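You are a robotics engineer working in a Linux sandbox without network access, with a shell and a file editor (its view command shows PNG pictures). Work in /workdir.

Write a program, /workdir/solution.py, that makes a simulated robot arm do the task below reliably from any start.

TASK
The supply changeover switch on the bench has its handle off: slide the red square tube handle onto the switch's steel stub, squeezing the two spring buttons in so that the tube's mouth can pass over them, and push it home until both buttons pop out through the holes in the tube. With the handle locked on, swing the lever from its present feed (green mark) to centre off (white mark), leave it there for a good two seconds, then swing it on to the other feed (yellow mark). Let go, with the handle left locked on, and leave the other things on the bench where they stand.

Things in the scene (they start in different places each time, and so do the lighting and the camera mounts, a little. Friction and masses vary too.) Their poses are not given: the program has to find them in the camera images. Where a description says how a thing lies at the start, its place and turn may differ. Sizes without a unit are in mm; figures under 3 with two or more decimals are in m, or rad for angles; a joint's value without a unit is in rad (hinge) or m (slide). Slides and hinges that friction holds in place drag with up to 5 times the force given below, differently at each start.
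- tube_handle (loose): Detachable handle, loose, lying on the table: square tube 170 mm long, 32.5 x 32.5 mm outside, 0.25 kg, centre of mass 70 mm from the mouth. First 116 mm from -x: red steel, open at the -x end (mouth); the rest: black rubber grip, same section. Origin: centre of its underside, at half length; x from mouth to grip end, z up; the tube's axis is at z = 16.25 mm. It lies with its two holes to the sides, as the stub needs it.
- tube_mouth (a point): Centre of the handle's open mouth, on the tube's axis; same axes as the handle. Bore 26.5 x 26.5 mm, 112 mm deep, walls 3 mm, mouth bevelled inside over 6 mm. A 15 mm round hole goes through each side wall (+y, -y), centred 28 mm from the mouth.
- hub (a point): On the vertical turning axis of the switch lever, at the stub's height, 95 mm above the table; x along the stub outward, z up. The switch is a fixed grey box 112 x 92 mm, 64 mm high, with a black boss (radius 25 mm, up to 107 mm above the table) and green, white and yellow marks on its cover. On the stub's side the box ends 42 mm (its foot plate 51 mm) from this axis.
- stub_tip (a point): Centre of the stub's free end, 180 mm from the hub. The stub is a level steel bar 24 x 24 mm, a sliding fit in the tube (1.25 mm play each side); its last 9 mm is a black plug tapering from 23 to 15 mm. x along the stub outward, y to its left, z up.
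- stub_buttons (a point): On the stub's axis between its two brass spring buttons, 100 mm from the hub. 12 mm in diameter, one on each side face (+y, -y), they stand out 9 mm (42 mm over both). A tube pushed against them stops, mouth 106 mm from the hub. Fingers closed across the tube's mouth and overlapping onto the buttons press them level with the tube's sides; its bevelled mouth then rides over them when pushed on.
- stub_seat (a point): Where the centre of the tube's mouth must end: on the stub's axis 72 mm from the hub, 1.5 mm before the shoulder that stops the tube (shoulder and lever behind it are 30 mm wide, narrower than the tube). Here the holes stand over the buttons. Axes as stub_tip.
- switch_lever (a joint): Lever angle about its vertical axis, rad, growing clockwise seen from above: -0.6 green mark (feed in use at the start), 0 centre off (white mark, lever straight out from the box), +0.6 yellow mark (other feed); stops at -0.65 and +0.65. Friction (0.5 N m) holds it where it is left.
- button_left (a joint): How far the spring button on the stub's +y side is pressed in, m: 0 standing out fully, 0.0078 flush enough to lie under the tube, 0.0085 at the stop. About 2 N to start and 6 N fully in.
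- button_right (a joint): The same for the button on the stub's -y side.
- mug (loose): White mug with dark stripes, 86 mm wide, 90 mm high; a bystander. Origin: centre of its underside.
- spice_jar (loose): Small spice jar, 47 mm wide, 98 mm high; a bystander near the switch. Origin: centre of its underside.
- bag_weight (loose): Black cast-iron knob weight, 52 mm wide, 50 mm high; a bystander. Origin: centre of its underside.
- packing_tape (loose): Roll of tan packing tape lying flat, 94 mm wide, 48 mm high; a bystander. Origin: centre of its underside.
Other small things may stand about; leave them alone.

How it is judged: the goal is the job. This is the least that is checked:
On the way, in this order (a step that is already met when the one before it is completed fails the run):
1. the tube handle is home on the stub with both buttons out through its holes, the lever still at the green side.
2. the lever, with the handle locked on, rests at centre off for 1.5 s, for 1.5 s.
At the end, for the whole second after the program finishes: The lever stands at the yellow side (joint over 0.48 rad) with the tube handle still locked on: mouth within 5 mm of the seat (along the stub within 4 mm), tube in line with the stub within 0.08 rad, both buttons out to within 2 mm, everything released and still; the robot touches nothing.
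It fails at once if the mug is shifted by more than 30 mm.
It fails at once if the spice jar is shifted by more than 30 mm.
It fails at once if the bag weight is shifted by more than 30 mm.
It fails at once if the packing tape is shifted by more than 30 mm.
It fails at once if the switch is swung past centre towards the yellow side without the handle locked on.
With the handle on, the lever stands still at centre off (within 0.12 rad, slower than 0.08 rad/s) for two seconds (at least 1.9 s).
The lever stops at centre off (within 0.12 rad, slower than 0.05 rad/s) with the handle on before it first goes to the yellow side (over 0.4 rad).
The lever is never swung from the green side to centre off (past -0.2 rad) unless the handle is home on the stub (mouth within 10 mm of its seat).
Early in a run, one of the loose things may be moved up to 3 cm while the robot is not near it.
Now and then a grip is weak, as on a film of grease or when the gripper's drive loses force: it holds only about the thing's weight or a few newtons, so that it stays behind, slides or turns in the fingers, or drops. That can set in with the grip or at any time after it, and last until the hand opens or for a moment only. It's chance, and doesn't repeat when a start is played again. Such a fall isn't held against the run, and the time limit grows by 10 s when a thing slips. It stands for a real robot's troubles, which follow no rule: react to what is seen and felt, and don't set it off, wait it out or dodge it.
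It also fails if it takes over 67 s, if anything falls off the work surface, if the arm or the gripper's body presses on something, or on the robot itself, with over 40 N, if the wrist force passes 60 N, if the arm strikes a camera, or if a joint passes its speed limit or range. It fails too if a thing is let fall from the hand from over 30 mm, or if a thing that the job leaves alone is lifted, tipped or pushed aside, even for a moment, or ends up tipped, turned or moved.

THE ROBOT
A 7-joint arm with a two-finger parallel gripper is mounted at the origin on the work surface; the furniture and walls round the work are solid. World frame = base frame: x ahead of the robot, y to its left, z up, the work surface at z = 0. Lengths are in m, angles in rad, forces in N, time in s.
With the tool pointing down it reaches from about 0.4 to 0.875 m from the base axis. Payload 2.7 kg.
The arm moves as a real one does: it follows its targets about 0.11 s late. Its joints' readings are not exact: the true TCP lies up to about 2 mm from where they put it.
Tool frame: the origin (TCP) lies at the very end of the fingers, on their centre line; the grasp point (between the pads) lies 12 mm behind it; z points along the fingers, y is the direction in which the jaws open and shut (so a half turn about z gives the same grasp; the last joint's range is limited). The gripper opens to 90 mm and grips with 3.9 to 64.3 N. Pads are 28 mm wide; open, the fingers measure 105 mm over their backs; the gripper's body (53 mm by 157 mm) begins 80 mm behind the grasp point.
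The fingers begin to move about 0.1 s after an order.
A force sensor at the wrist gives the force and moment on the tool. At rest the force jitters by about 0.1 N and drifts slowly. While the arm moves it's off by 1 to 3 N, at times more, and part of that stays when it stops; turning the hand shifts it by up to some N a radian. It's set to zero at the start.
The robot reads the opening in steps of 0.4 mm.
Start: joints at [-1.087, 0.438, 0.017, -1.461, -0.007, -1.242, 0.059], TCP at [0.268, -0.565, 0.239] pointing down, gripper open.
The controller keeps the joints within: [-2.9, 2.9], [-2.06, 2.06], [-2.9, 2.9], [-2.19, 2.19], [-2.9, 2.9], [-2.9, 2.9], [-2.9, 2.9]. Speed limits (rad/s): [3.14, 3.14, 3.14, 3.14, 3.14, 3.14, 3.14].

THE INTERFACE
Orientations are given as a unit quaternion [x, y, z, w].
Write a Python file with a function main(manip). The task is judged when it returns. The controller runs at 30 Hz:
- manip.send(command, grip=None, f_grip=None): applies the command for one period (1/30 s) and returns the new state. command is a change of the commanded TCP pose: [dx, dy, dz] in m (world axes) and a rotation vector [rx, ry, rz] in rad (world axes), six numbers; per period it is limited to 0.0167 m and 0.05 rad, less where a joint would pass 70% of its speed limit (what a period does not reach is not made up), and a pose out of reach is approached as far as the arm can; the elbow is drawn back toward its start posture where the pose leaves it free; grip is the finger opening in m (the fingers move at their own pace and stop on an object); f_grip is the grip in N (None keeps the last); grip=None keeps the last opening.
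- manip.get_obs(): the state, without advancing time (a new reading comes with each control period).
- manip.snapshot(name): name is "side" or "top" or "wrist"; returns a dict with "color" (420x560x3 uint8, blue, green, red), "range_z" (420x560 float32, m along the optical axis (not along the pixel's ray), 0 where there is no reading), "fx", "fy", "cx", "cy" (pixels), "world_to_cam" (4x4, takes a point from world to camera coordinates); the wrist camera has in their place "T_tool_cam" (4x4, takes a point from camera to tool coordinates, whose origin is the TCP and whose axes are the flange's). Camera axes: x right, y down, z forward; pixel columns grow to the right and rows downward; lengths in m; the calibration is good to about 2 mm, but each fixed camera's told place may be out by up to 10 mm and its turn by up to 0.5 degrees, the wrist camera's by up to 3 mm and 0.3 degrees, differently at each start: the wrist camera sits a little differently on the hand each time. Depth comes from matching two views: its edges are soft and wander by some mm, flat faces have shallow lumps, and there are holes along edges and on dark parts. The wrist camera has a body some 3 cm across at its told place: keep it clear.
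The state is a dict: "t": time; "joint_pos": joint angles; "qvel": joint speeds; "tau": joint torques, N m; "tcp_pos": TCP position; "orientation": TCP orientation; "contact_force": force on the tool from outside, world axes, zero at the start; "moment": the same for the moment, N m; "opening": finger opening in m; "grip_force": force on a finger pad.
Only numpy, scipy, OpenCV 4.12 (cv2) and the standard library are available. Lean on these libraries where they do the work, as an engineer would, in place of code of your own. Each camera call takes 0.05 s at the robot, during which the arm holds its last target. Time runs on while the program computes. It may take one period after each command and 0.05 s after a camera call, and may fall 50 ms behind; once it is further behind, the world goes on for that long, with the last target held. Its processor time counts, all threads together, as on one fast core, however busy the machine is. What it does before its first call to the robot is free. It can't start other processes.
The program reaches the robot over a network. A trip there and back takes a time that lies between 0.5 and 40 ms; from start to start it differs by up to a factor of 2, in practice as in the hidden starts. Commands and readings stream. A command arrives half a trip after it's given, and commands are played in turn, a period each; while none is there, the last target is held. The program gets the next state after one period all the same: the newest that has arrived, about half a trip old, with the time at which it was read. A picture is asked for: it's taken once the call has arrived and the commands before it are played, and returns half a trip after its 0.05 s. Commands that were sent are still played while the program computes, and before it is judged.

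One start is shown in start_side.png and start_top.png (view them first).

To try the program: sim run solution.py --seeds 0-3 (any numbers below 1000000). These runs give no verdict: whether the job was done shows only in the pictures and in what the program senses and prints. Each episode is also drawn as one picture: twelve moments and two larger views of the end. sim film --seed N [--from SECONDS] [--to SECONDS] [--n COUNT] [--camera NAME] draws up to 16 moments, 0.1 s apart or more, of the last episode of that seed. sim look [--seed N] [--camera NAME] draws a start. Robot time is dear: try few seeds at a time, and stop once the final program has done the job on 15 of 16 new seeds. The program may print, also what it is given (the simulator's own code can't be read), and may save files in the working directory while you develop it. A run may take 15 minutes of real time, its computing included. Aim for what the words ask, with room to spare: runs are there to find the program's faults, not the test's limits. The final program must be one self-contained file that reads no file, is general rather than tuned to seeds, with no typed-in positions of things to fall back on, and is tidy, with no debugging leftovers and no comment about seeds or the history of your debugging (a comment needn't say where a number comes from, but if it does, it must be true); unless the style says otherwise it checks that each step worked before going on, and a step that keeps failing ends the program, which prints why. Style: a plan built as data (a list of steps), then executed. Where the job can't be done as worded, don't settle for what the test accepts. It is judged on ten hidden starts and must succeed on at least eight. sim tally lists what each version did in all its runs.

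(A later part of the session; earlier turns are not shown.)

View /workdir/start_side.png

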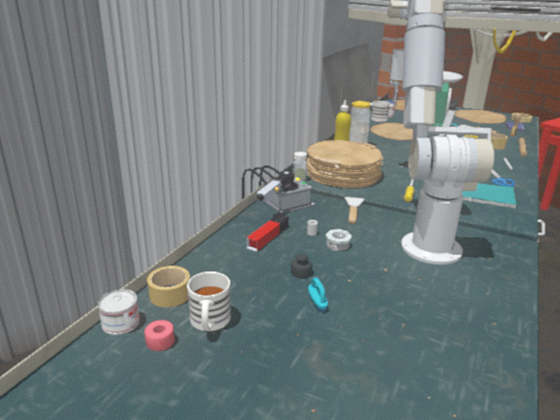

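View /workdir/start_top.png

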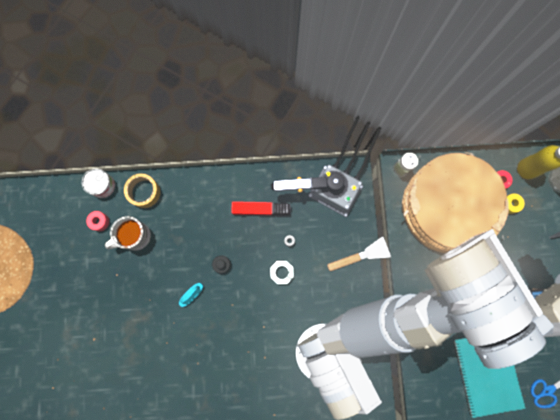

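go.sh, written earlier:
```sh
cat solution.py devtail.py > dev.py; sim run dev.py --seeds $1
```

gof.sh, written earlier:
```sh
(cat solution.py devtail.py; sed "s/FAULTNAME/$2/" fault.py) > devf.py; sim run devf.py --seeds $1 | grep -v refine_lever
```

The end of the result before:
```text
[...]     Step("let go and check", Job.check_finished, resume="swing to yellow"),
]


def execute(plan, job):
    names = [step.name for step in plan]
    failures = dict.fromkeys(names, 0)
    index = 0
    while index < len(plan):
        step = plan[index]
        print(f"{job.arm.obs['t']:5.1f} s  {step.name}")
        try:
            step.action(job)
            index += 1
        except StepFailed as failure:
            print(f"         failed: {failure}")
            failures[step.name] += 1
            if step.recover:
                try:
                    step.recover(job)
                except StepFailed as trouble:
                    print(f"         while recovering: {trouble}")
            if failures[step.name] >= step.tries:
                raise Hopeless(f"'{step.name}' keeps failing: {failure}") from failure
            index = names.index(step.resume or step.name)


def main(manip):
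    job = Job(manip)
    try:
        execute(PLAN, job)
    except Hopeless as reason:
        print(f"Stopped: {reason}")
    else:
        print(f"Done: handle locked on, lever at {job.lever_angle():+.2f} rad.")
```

```bash
cd /workdir; md5sum solution.py; sim run solution.py --seeds 5000-5007 > f1.txt; grep -E "^seed|peaks|failed|Done|Stopped|recover|Trace|Error" f1.txt
```

```text
b00c244b604d8255b68c856171cce7f3  solution.py
seed 5000: ran (39.27 s, 0.05 s of it while the program computed)
  peaks (forces smoothed over 0.04 s; joint_speed as a share of its limit): {'wrist_N': 18.69, 'joint_speed': 0.41}
    Done: handle locked on, lever at +0.60 rad.
seed 5001: ran (40.23 s)
  peaks (forces smoothed over 0.04 s; joint_speed as a share of its limit): {'wrist_N': 19.82, 'joint_speed': 0.41}
    Done: handle locked on, lever at +0.60 rad.
seed 5002: ran (36.53 s)
  peaks (forces smoothed over 0.04 s; joint_speed as a share of its limit): {'wrist_N': 18.48, 'joint_speed': 0.41}
    Done: handle locked on, lever at +0.60 rad.
seed 5003: ran (39.03 s, 0.05 s of it while the program computed)
  peaks (forces smoothed over 0.04 s; joint_speed as a share of its limit): {'wrist_N': 20.4, 'joint_speed': 0.41}
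    Done: handle locked on, lever at +0.61 rad.
seed 5004: ran (39.6 s, 0.07 s of it while the program computed)
  peaks (forces smoothed over 0.04 s; joint_speed as a share of its limit): {'wrist_N': 19.07, 'joint_speed': 0.41}
    Done: handle locked on, lever at +0.60 rad.
seed 5005: ran (37.18 s, 0.05 s of it while the program computed)
  peaks (forces smoothed over 0.04 s; joint_speed as a share of its limit): {'wrist_N': 18.09, 'joint_speed': 0.41}
    Done: handle locked on, lever at +0.60 rad.
seed 5006: ran (43.52 s)
  peaks (forces smoothed over 0.04 s; joint_speed as a share of its limit): {'wrist_N': 29.3, 'joint_speed': 0.41}
             failed: the mouth is 108 mm from the hub
    Done: handle locked on, lever at +0.60 rad.
seed 5007: ran (37.1 s, 0.07 s of it while the program computed)
  peaks (forces smoothed over 0.04 s; joint_speed as a share of its limit): {'wrist_N': 18.79, 'joint_speed': 0.41}
    Done: handle locked on, lever at +0.62 rad.
seed 5000 drawn, picture: /workdir/pics/film_32_5000.png
seed 5001 drawn, picture: /workdir/pics/film_32_5001.png
seed 5002 drawn, picture: /workdir/pics/film_32_5002.png
seed 5003 drawn, picture: /workdir/pics/film_32_5003.png
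seed 5004 drawn, picture: /workdir/pics/film_32_5004.png
seed 5005 drawn, picture: /workdir/pics/film_32_5005.png
seed 5006 drawn, picture: /workdir/pics/film_32_5006.png
seed 5007 drawn, picture: /workdir/pics/film_32_5007.png
```

```bash
cd /workdir; sim run solution.py --seeds 5008-5015 > f2.txt; grep -E "^seed|peaks|failed|Done|Stopped|recover|Trace|Error" f2.txt
cat > ends.py <<'E'
import cv2,numpy as np,glob
for name,rng in (('m.png',range(5000,5008)),('m2.png',range(5008,5016))):
    I=[]
    for s in rng:
        im=cv2.imread(sorted(glob.glob(f'pics/film_*_{s}.png'))[-1])
        a=np.hstack([im[0:225,0:300],im[450:675,900:1200]])[40:]
        b=np.hstack([im[675:1035,170:430],im[755:1115,680:1020]])
        t=np.vstack([a,b]);t=cv2.convertScaleAbs(t,alpha=1.5);cv2.putText(t,str(s),(5,20),0,.7,(255,255,255),2);I.append(t)
    I.append(I[0]*0)
    cv2.imwrite(name,np.vstack([np.hstack(I[k:k+3]) for k in (0,3,6)]))
E
python3 ends.py
```

View /workdir/m.png

View /workdir/m2.png

```text
seed 5008: ran (36.1 s)
  peaks (forces smoothed over 0.04 s; joint_speed as a share of its limit): {'wrist_N': 19.11, 'joint_speed': 0.41}
    Done: handle locked on, lever at +0.61 rad.
seed 5009: ran (37.43 s)
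  peaks (forces smoothed over 0.04 s; joint_speed as a share of its limit): {'wrist_N': 17.87, 'joint_speed': 0.41}
    Done: handle locked on, lever at +0.63 rad.
seed 5010: ran (40.07 s, 0.08 s of it while the program computed)
  peaks (forces smoothed over 0.04 s; joint_speed as a share of its limit): {'wrist_N': 18.08, 'joint_speed': 0.43}
    Done: handle locked on, lever at +0.61 rad.
seed 5011: ran (40.5 s, 0.05 s of it while the program computed)
  peaks (forces smoothed over 0.04 s; joint_speed as a share of its limit): {'wrist_N': 19.84, 'joint_speed': 0.41}
    Done: handle locked on, lever at +0.62 rad.
seed 5012: ran (45.23 s)
  peaks (forces smoothed over 0.04 s; joint_speed as a share of its limit): {'wrist_N': 19.05, 'joint_speed': 0.41}
             failed: the grip is weak
    Done: handle locked on, lever at +0.58 rad.
seed 5013: ran (40.09 s, 0.07 s of it while the program computed)
  peaks (forces smoothed over 0.04 s; joint_speed as a share of its limit): {'wrist_N': 17.99, 'joint_speed': 0.43}
    Done: handle locked on, lever at +0.62 rad.
seed 5014: ran (40.83 s, 0.12 s of it while the program computed)
  peaks (forces smoothed over 0.04 s; joint_speed as a share of its limit): {'wrist_N': 17.9, 'joint_speed': 0.43}
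    Done: handle locked on, lever at +0.60 rad.
seed 5015: ran (40.49 s)
  peaks (forces smoothed over 0.04 s; joint_speed as a share of its limit): {'wrist_N': 17.53, 'joint_speed': 0.41}
    Done: handle locked on, lever at +0.60 rad.
seed 5008 drawn, picture: /workdir/pics/film_40_5008.png
seed 5009 drawn, picture: /workdir/pics/film_40_5009.png
seed 5010 drawn, picture: /workdir/pics/film_40_5010.png
seed 5011 drawn, picture: /workdir/pics/film_40_5011.png
seed 5012 drawn, picture: /workdir/pics/film_40_5012.png
seed 5013 drawn, picture: /workdir/pics/film_40_5013.png
seed 5014 drawn, picture: /workdir/pics/film_40_5014.png
seed 5015 drawn, picture: /workdir/pics/film_40_5015.png
```

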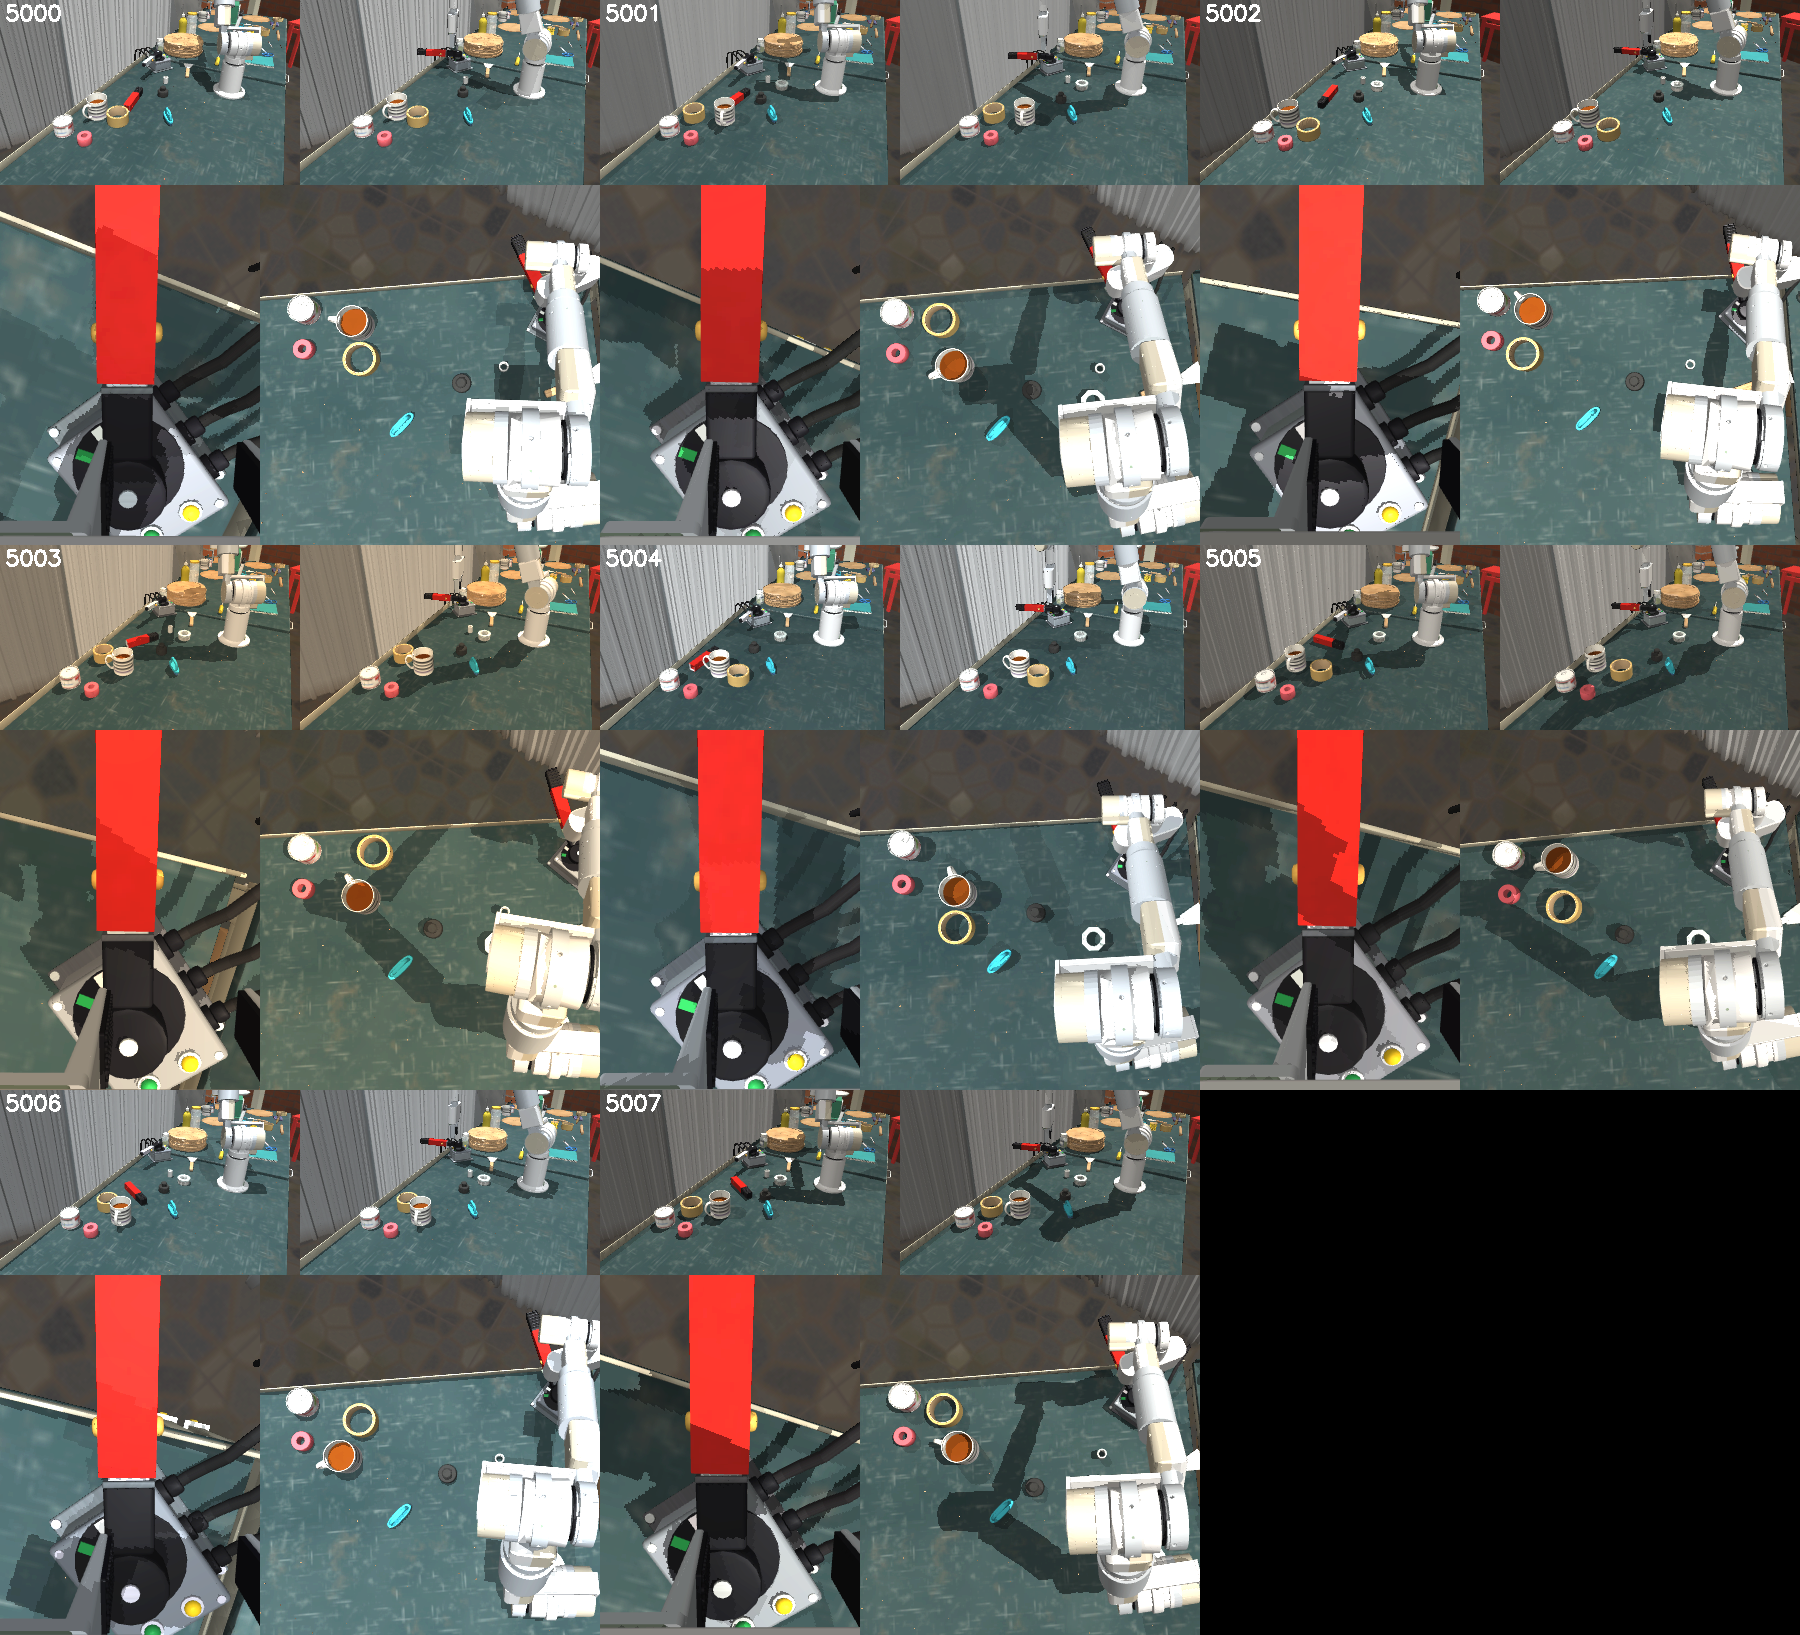

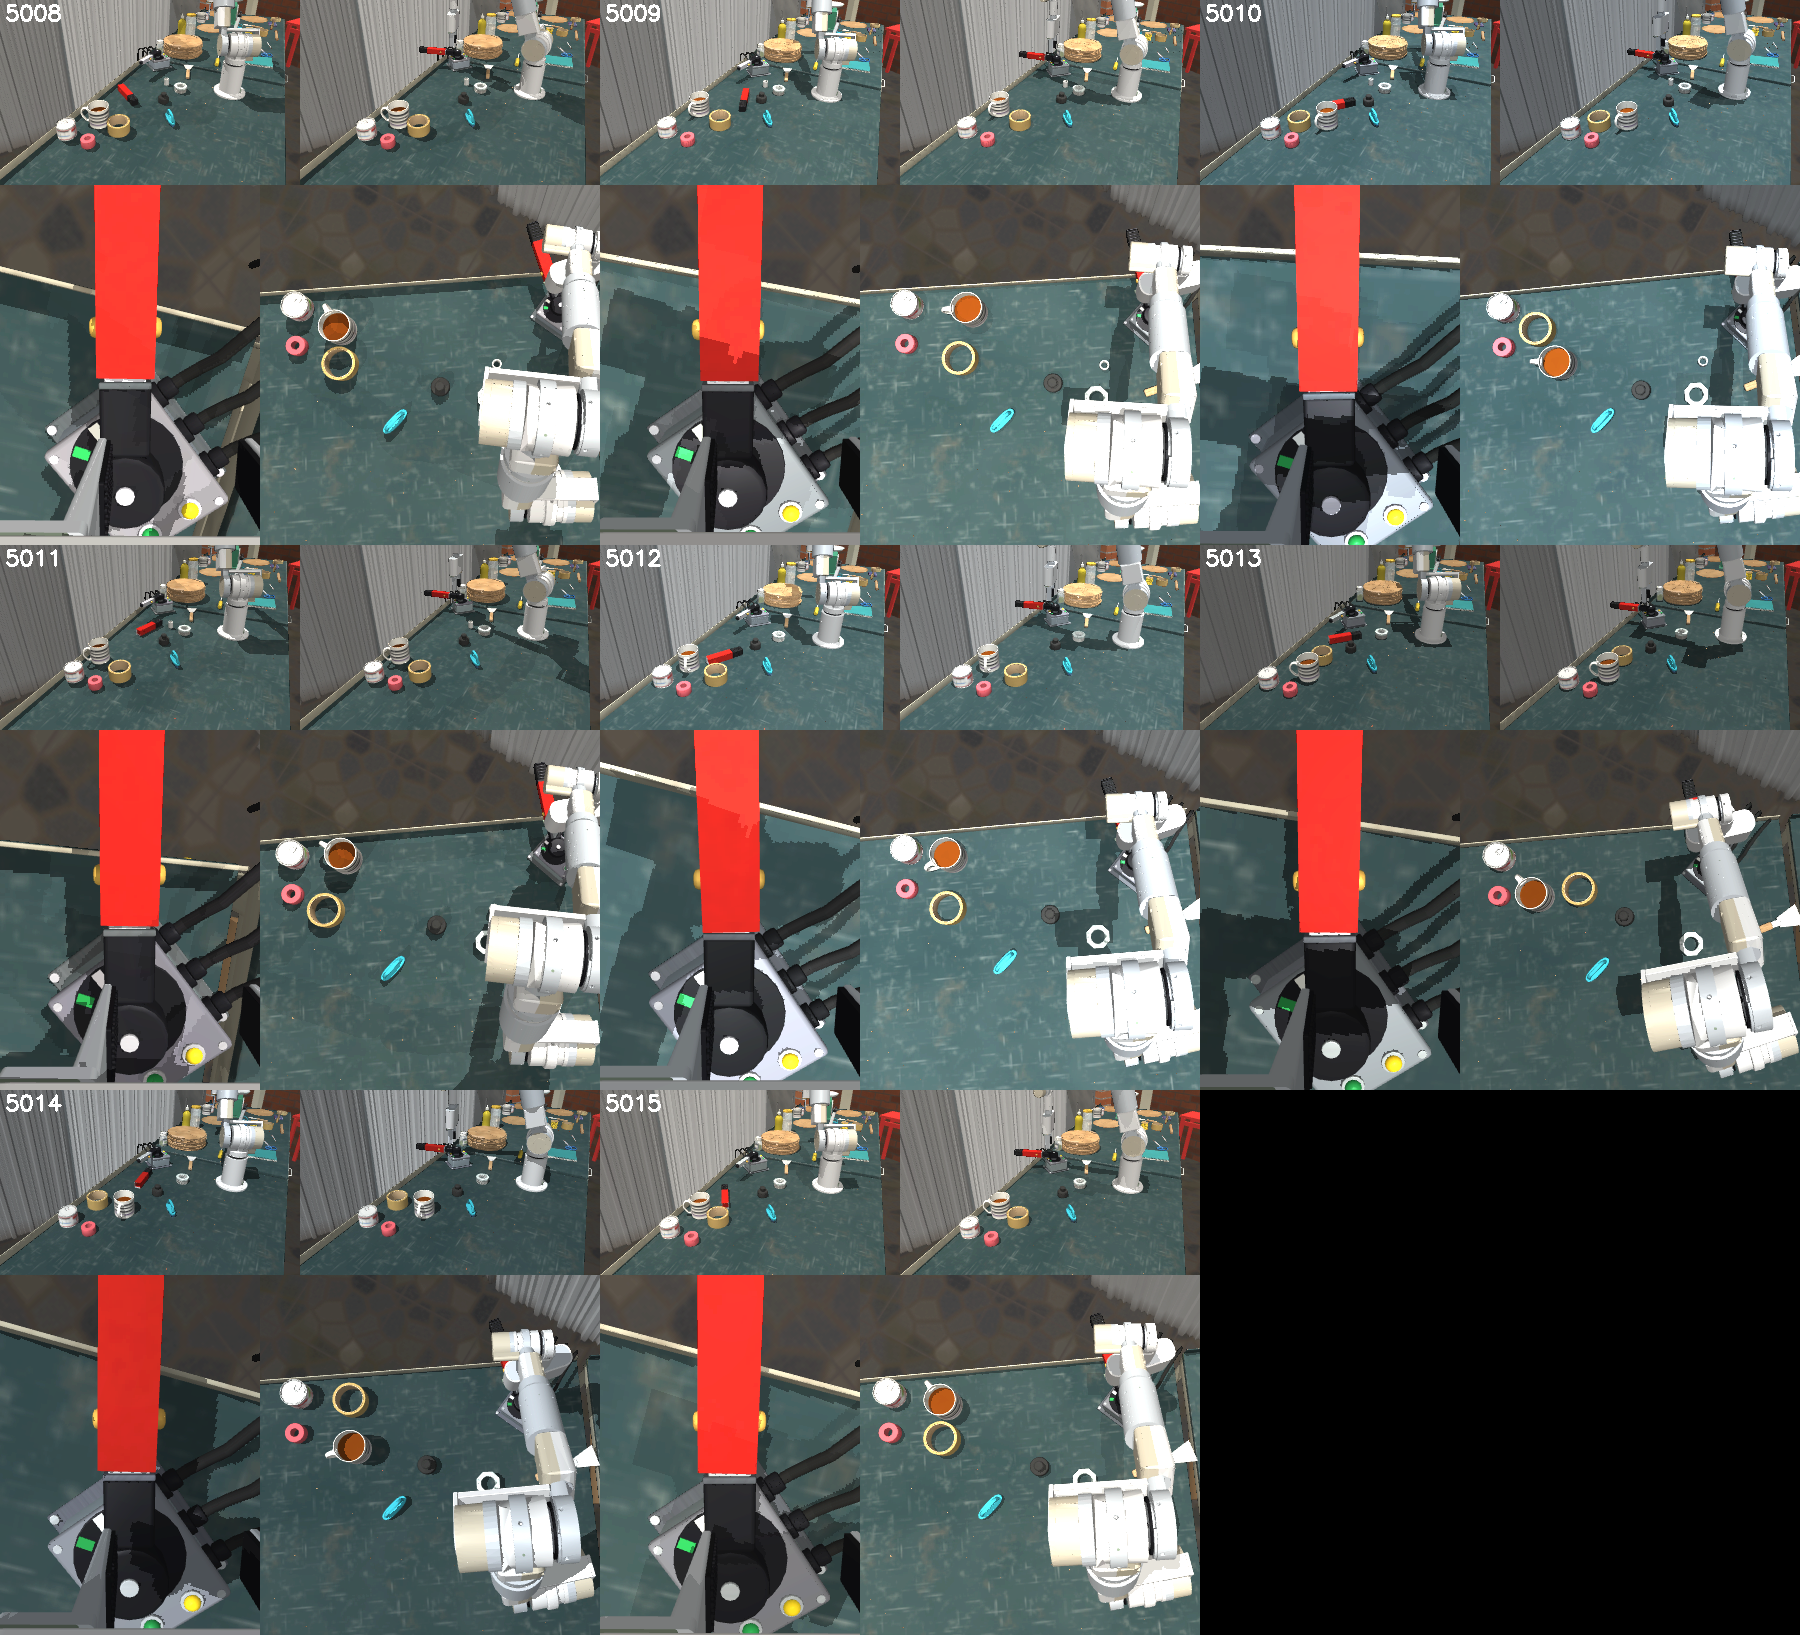

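```bash
cd /workdir; sed -n '/seed 5006: ran/,/Done/p' f1.txt; sim film --seed 5006 --from 16.5 --to 27.5 --n 12 --camera wrist; for s in $(seq 5000 5015); do sim film --seed $s --from 0 --to 36 --n 2 --camera top; done > fl.txt; head -2 fl.txt; python3 -c "
import cv2
print(cv2.imread(open('fl.txt').readline().split()[-1]).shape)"
```

```text
seed 5006: ran (43.52 s)
  peaks (forces smoothed over 0.04 s; joint_speed as a share of its limit): {'wrist_N': 29.3, 'joint_speed': 0.41}
  printed:
      0.0 s  survey the bench
      0.0 s  measure the switch
      2.6 s  measure the handle
      4.2 s  pick the handle up
      7.7 s  carry it to the stub
      9.9 s  line it up
     11.0 s  slide it on
     15.4 s  squeeze and push home
     20.8 s  check the lock
             failed: the mouth is 108 mm from the hub
     22.0 s  squeeze and push home
     27.3 s  check the lock
     28.5 s  swing to centre off
     35.1 s  rest at centre off
     37.6 s  swing to yellow
     39.5 s  let go and check
    Done: handle locked on, lever at +0.60 rad.
picture: /workdir/pics/part_1_5006.png
picture: /workdir/pics/part_2_5000.png
picture: /workdir/pics/part_3_5001.png
(450, 1200, 3)
```

```bash
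cd /workdir; python3 -c "
import cv2,numpy as np
I=[]
for k,l in enumerate(open('fl.txt')):
    im=cv2.imread(l.split()[-1]);a,b=[cv2.cvtColor(x,cv2.COLOR_BGR2GRAY)[130:350,70:520] for x in (im[:,:600],im[:,600:])]
    t=cv2.convertScaleAbs(np.dstack([b,b,a]),alpha=1.5);cv2.putText(t,str(5000+k),(5,20),0,.6,(255,255,255),2);I.append(t)
cv2.imwrite('m.png',np.vstack([np.hstack(I[k:k+4]) for k in range(0,16,4)]))"
```

View /workdir/m.png

View /workdir/pics/part_1_5006.png

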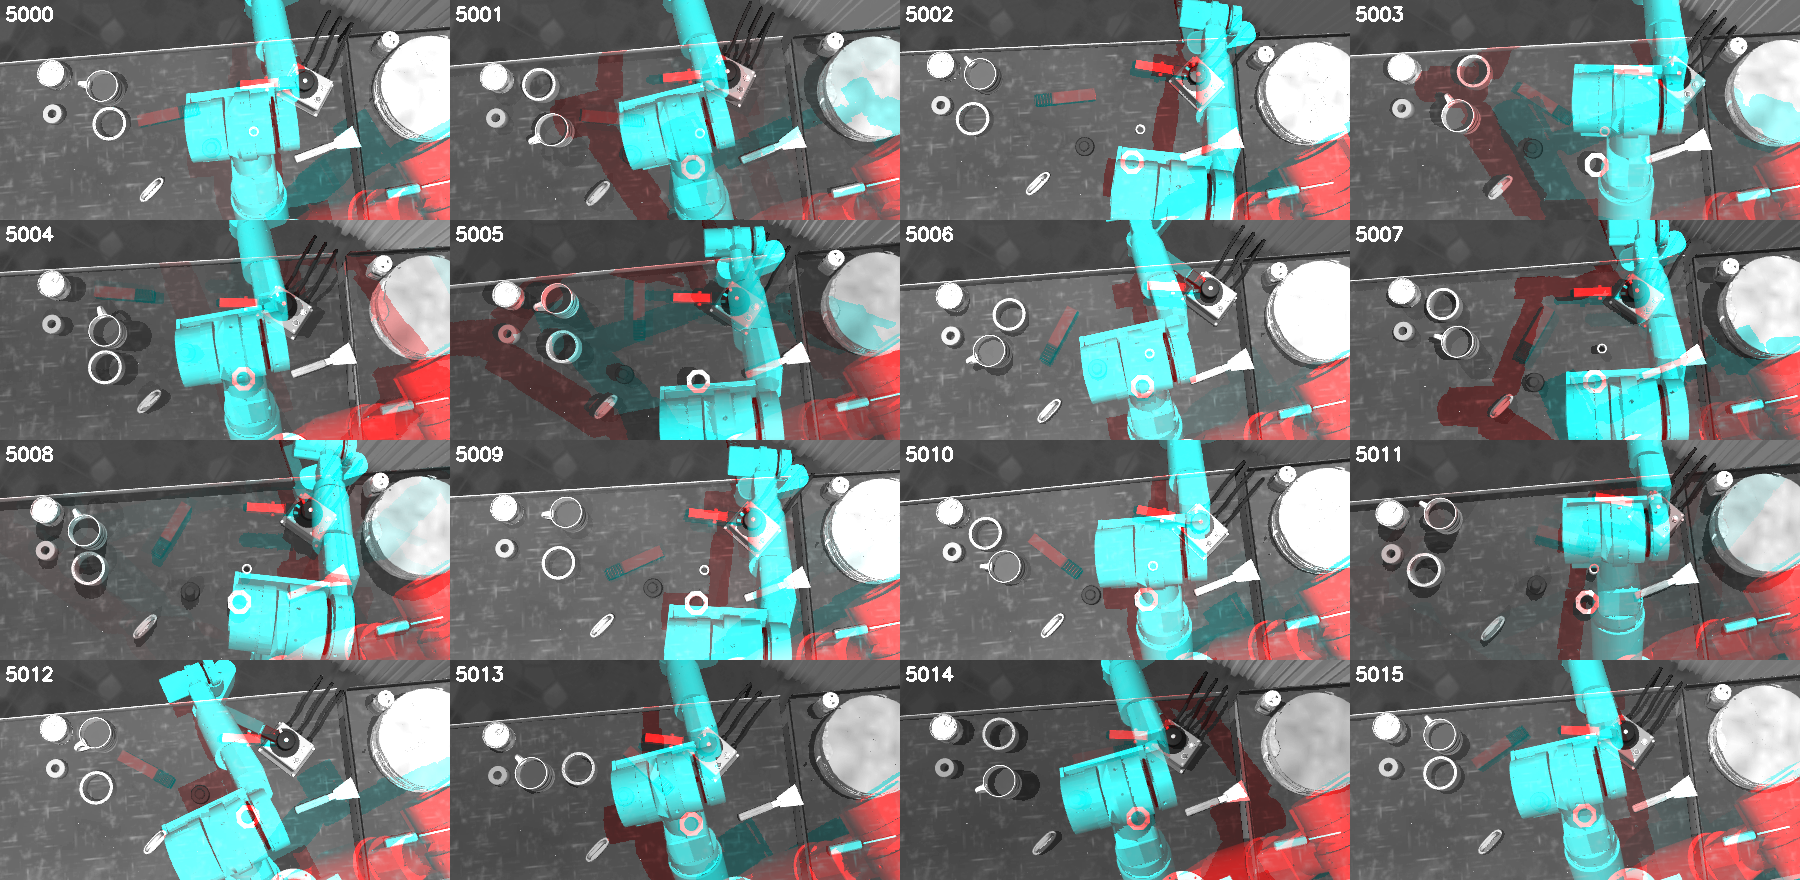

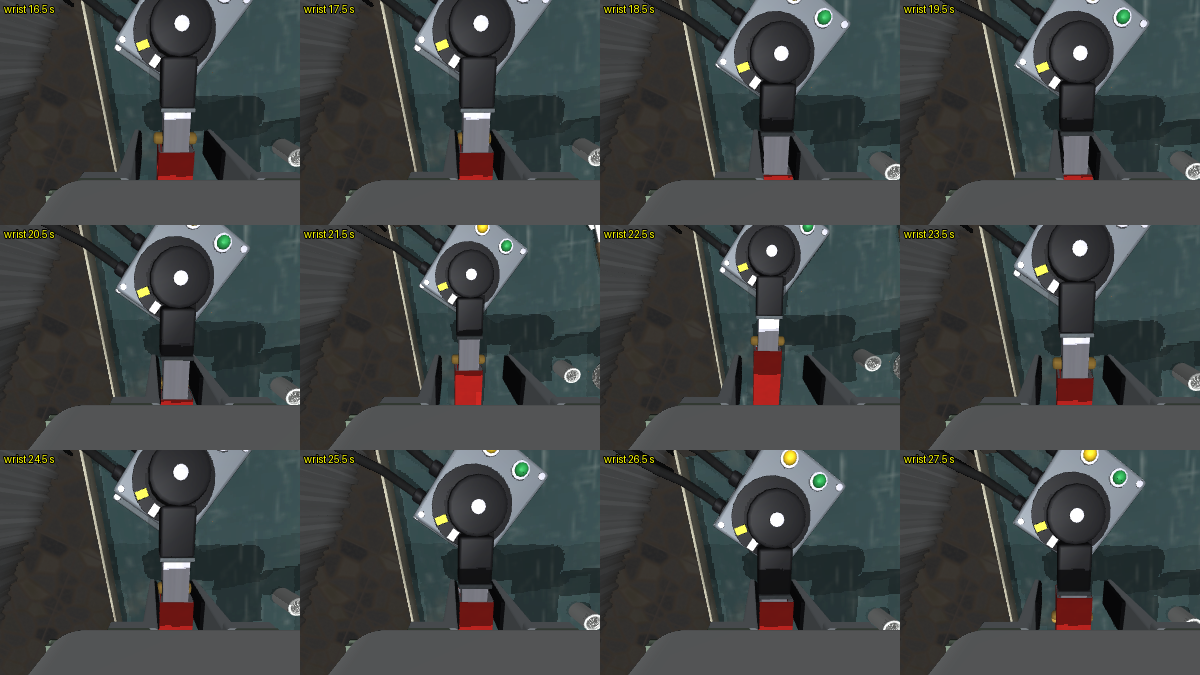

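```bash
cd /workdir; mkdir -p dev && mv d probe.py viz.py kin.py devtail.py off.py show.py replay.py ed.py fault.py mark.py st.py ends.py dev.py devf.py go.sh gof.sh *.txt m.png m2.png dev/; rm -rf __pycache__; md5sum solution.py; ls; sim tally | tail -20
```

```text
b00c244b604d8255b68c856171cce7f3  solution.py
dev
pics
solution.py
start_side.png
start_top.png
version 1, probe.py: 2 runs, on seeds 0-1; peak wrist force 0 N, highest fall 0 mm, largest shift of a thing to be left alone 0 mm
version 2, probe.py: 1 runs, on seeds 0; peak wrist force 1 N, highest fall 0 mm, largest shift of a thing to be left alone 0 mm
version 3, probe.py: 1 runs, on seeds 0; peak wrist force 1 N, highest fall 0 mm, largest shift of a thing to be left alone 0 mm
version 4, dev.py: 1 runs, on seeds 0; peak wrist force 25 N, highest fall 0 mm, largest shift of a thing to be left alone 0 mm
version 5, dev.py: 4 runs, on seeds 1,11,15,30; peak wrist force 60 N, highest fall 1 mm, largest shift of a thing to be left alone 0 mm
version 6, dev.py: 7 runs, on seeds 1-7; peak wrist force 20 N, highest fall 1 mm, largest shift of a thing to be left alone 0 mm
version 7, devf.py: 1 runs, on seeds 34; peak wrist force 22 N, highest fall 1 mm, largest shift of a thing to be left alone 0 mm
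version 8, devf.py: 1 runs, on seeds 43; peak wrist force 20 N, highest fall 0 mm, largest shift of a thing to be left alone 0 mm
version 9, devf.py: 1 runs, on seeds 13; peak wrist force 18 N, highest fall 106 mm, largest shift of a thing to be left alone 0 mm
version 10, dev.py: 4 runs, on seeds 20,110,117,148; peak wrist force 19 N, highest fall 1 mm, largest shift of a thing to be left alone 0 mm
version 11, dev.py: 1 runs, on seeds 110; peak wrist force 18 N, highest fall 0 mm, largest shift of a thing to be left alone 0 mm
version 12, solution.py as it stands: 16 runs, on seeds 5000-5015; peak wrist force 29 N, highest fall 1 mm, largest shift of a thing to be left alone 0 mm
```

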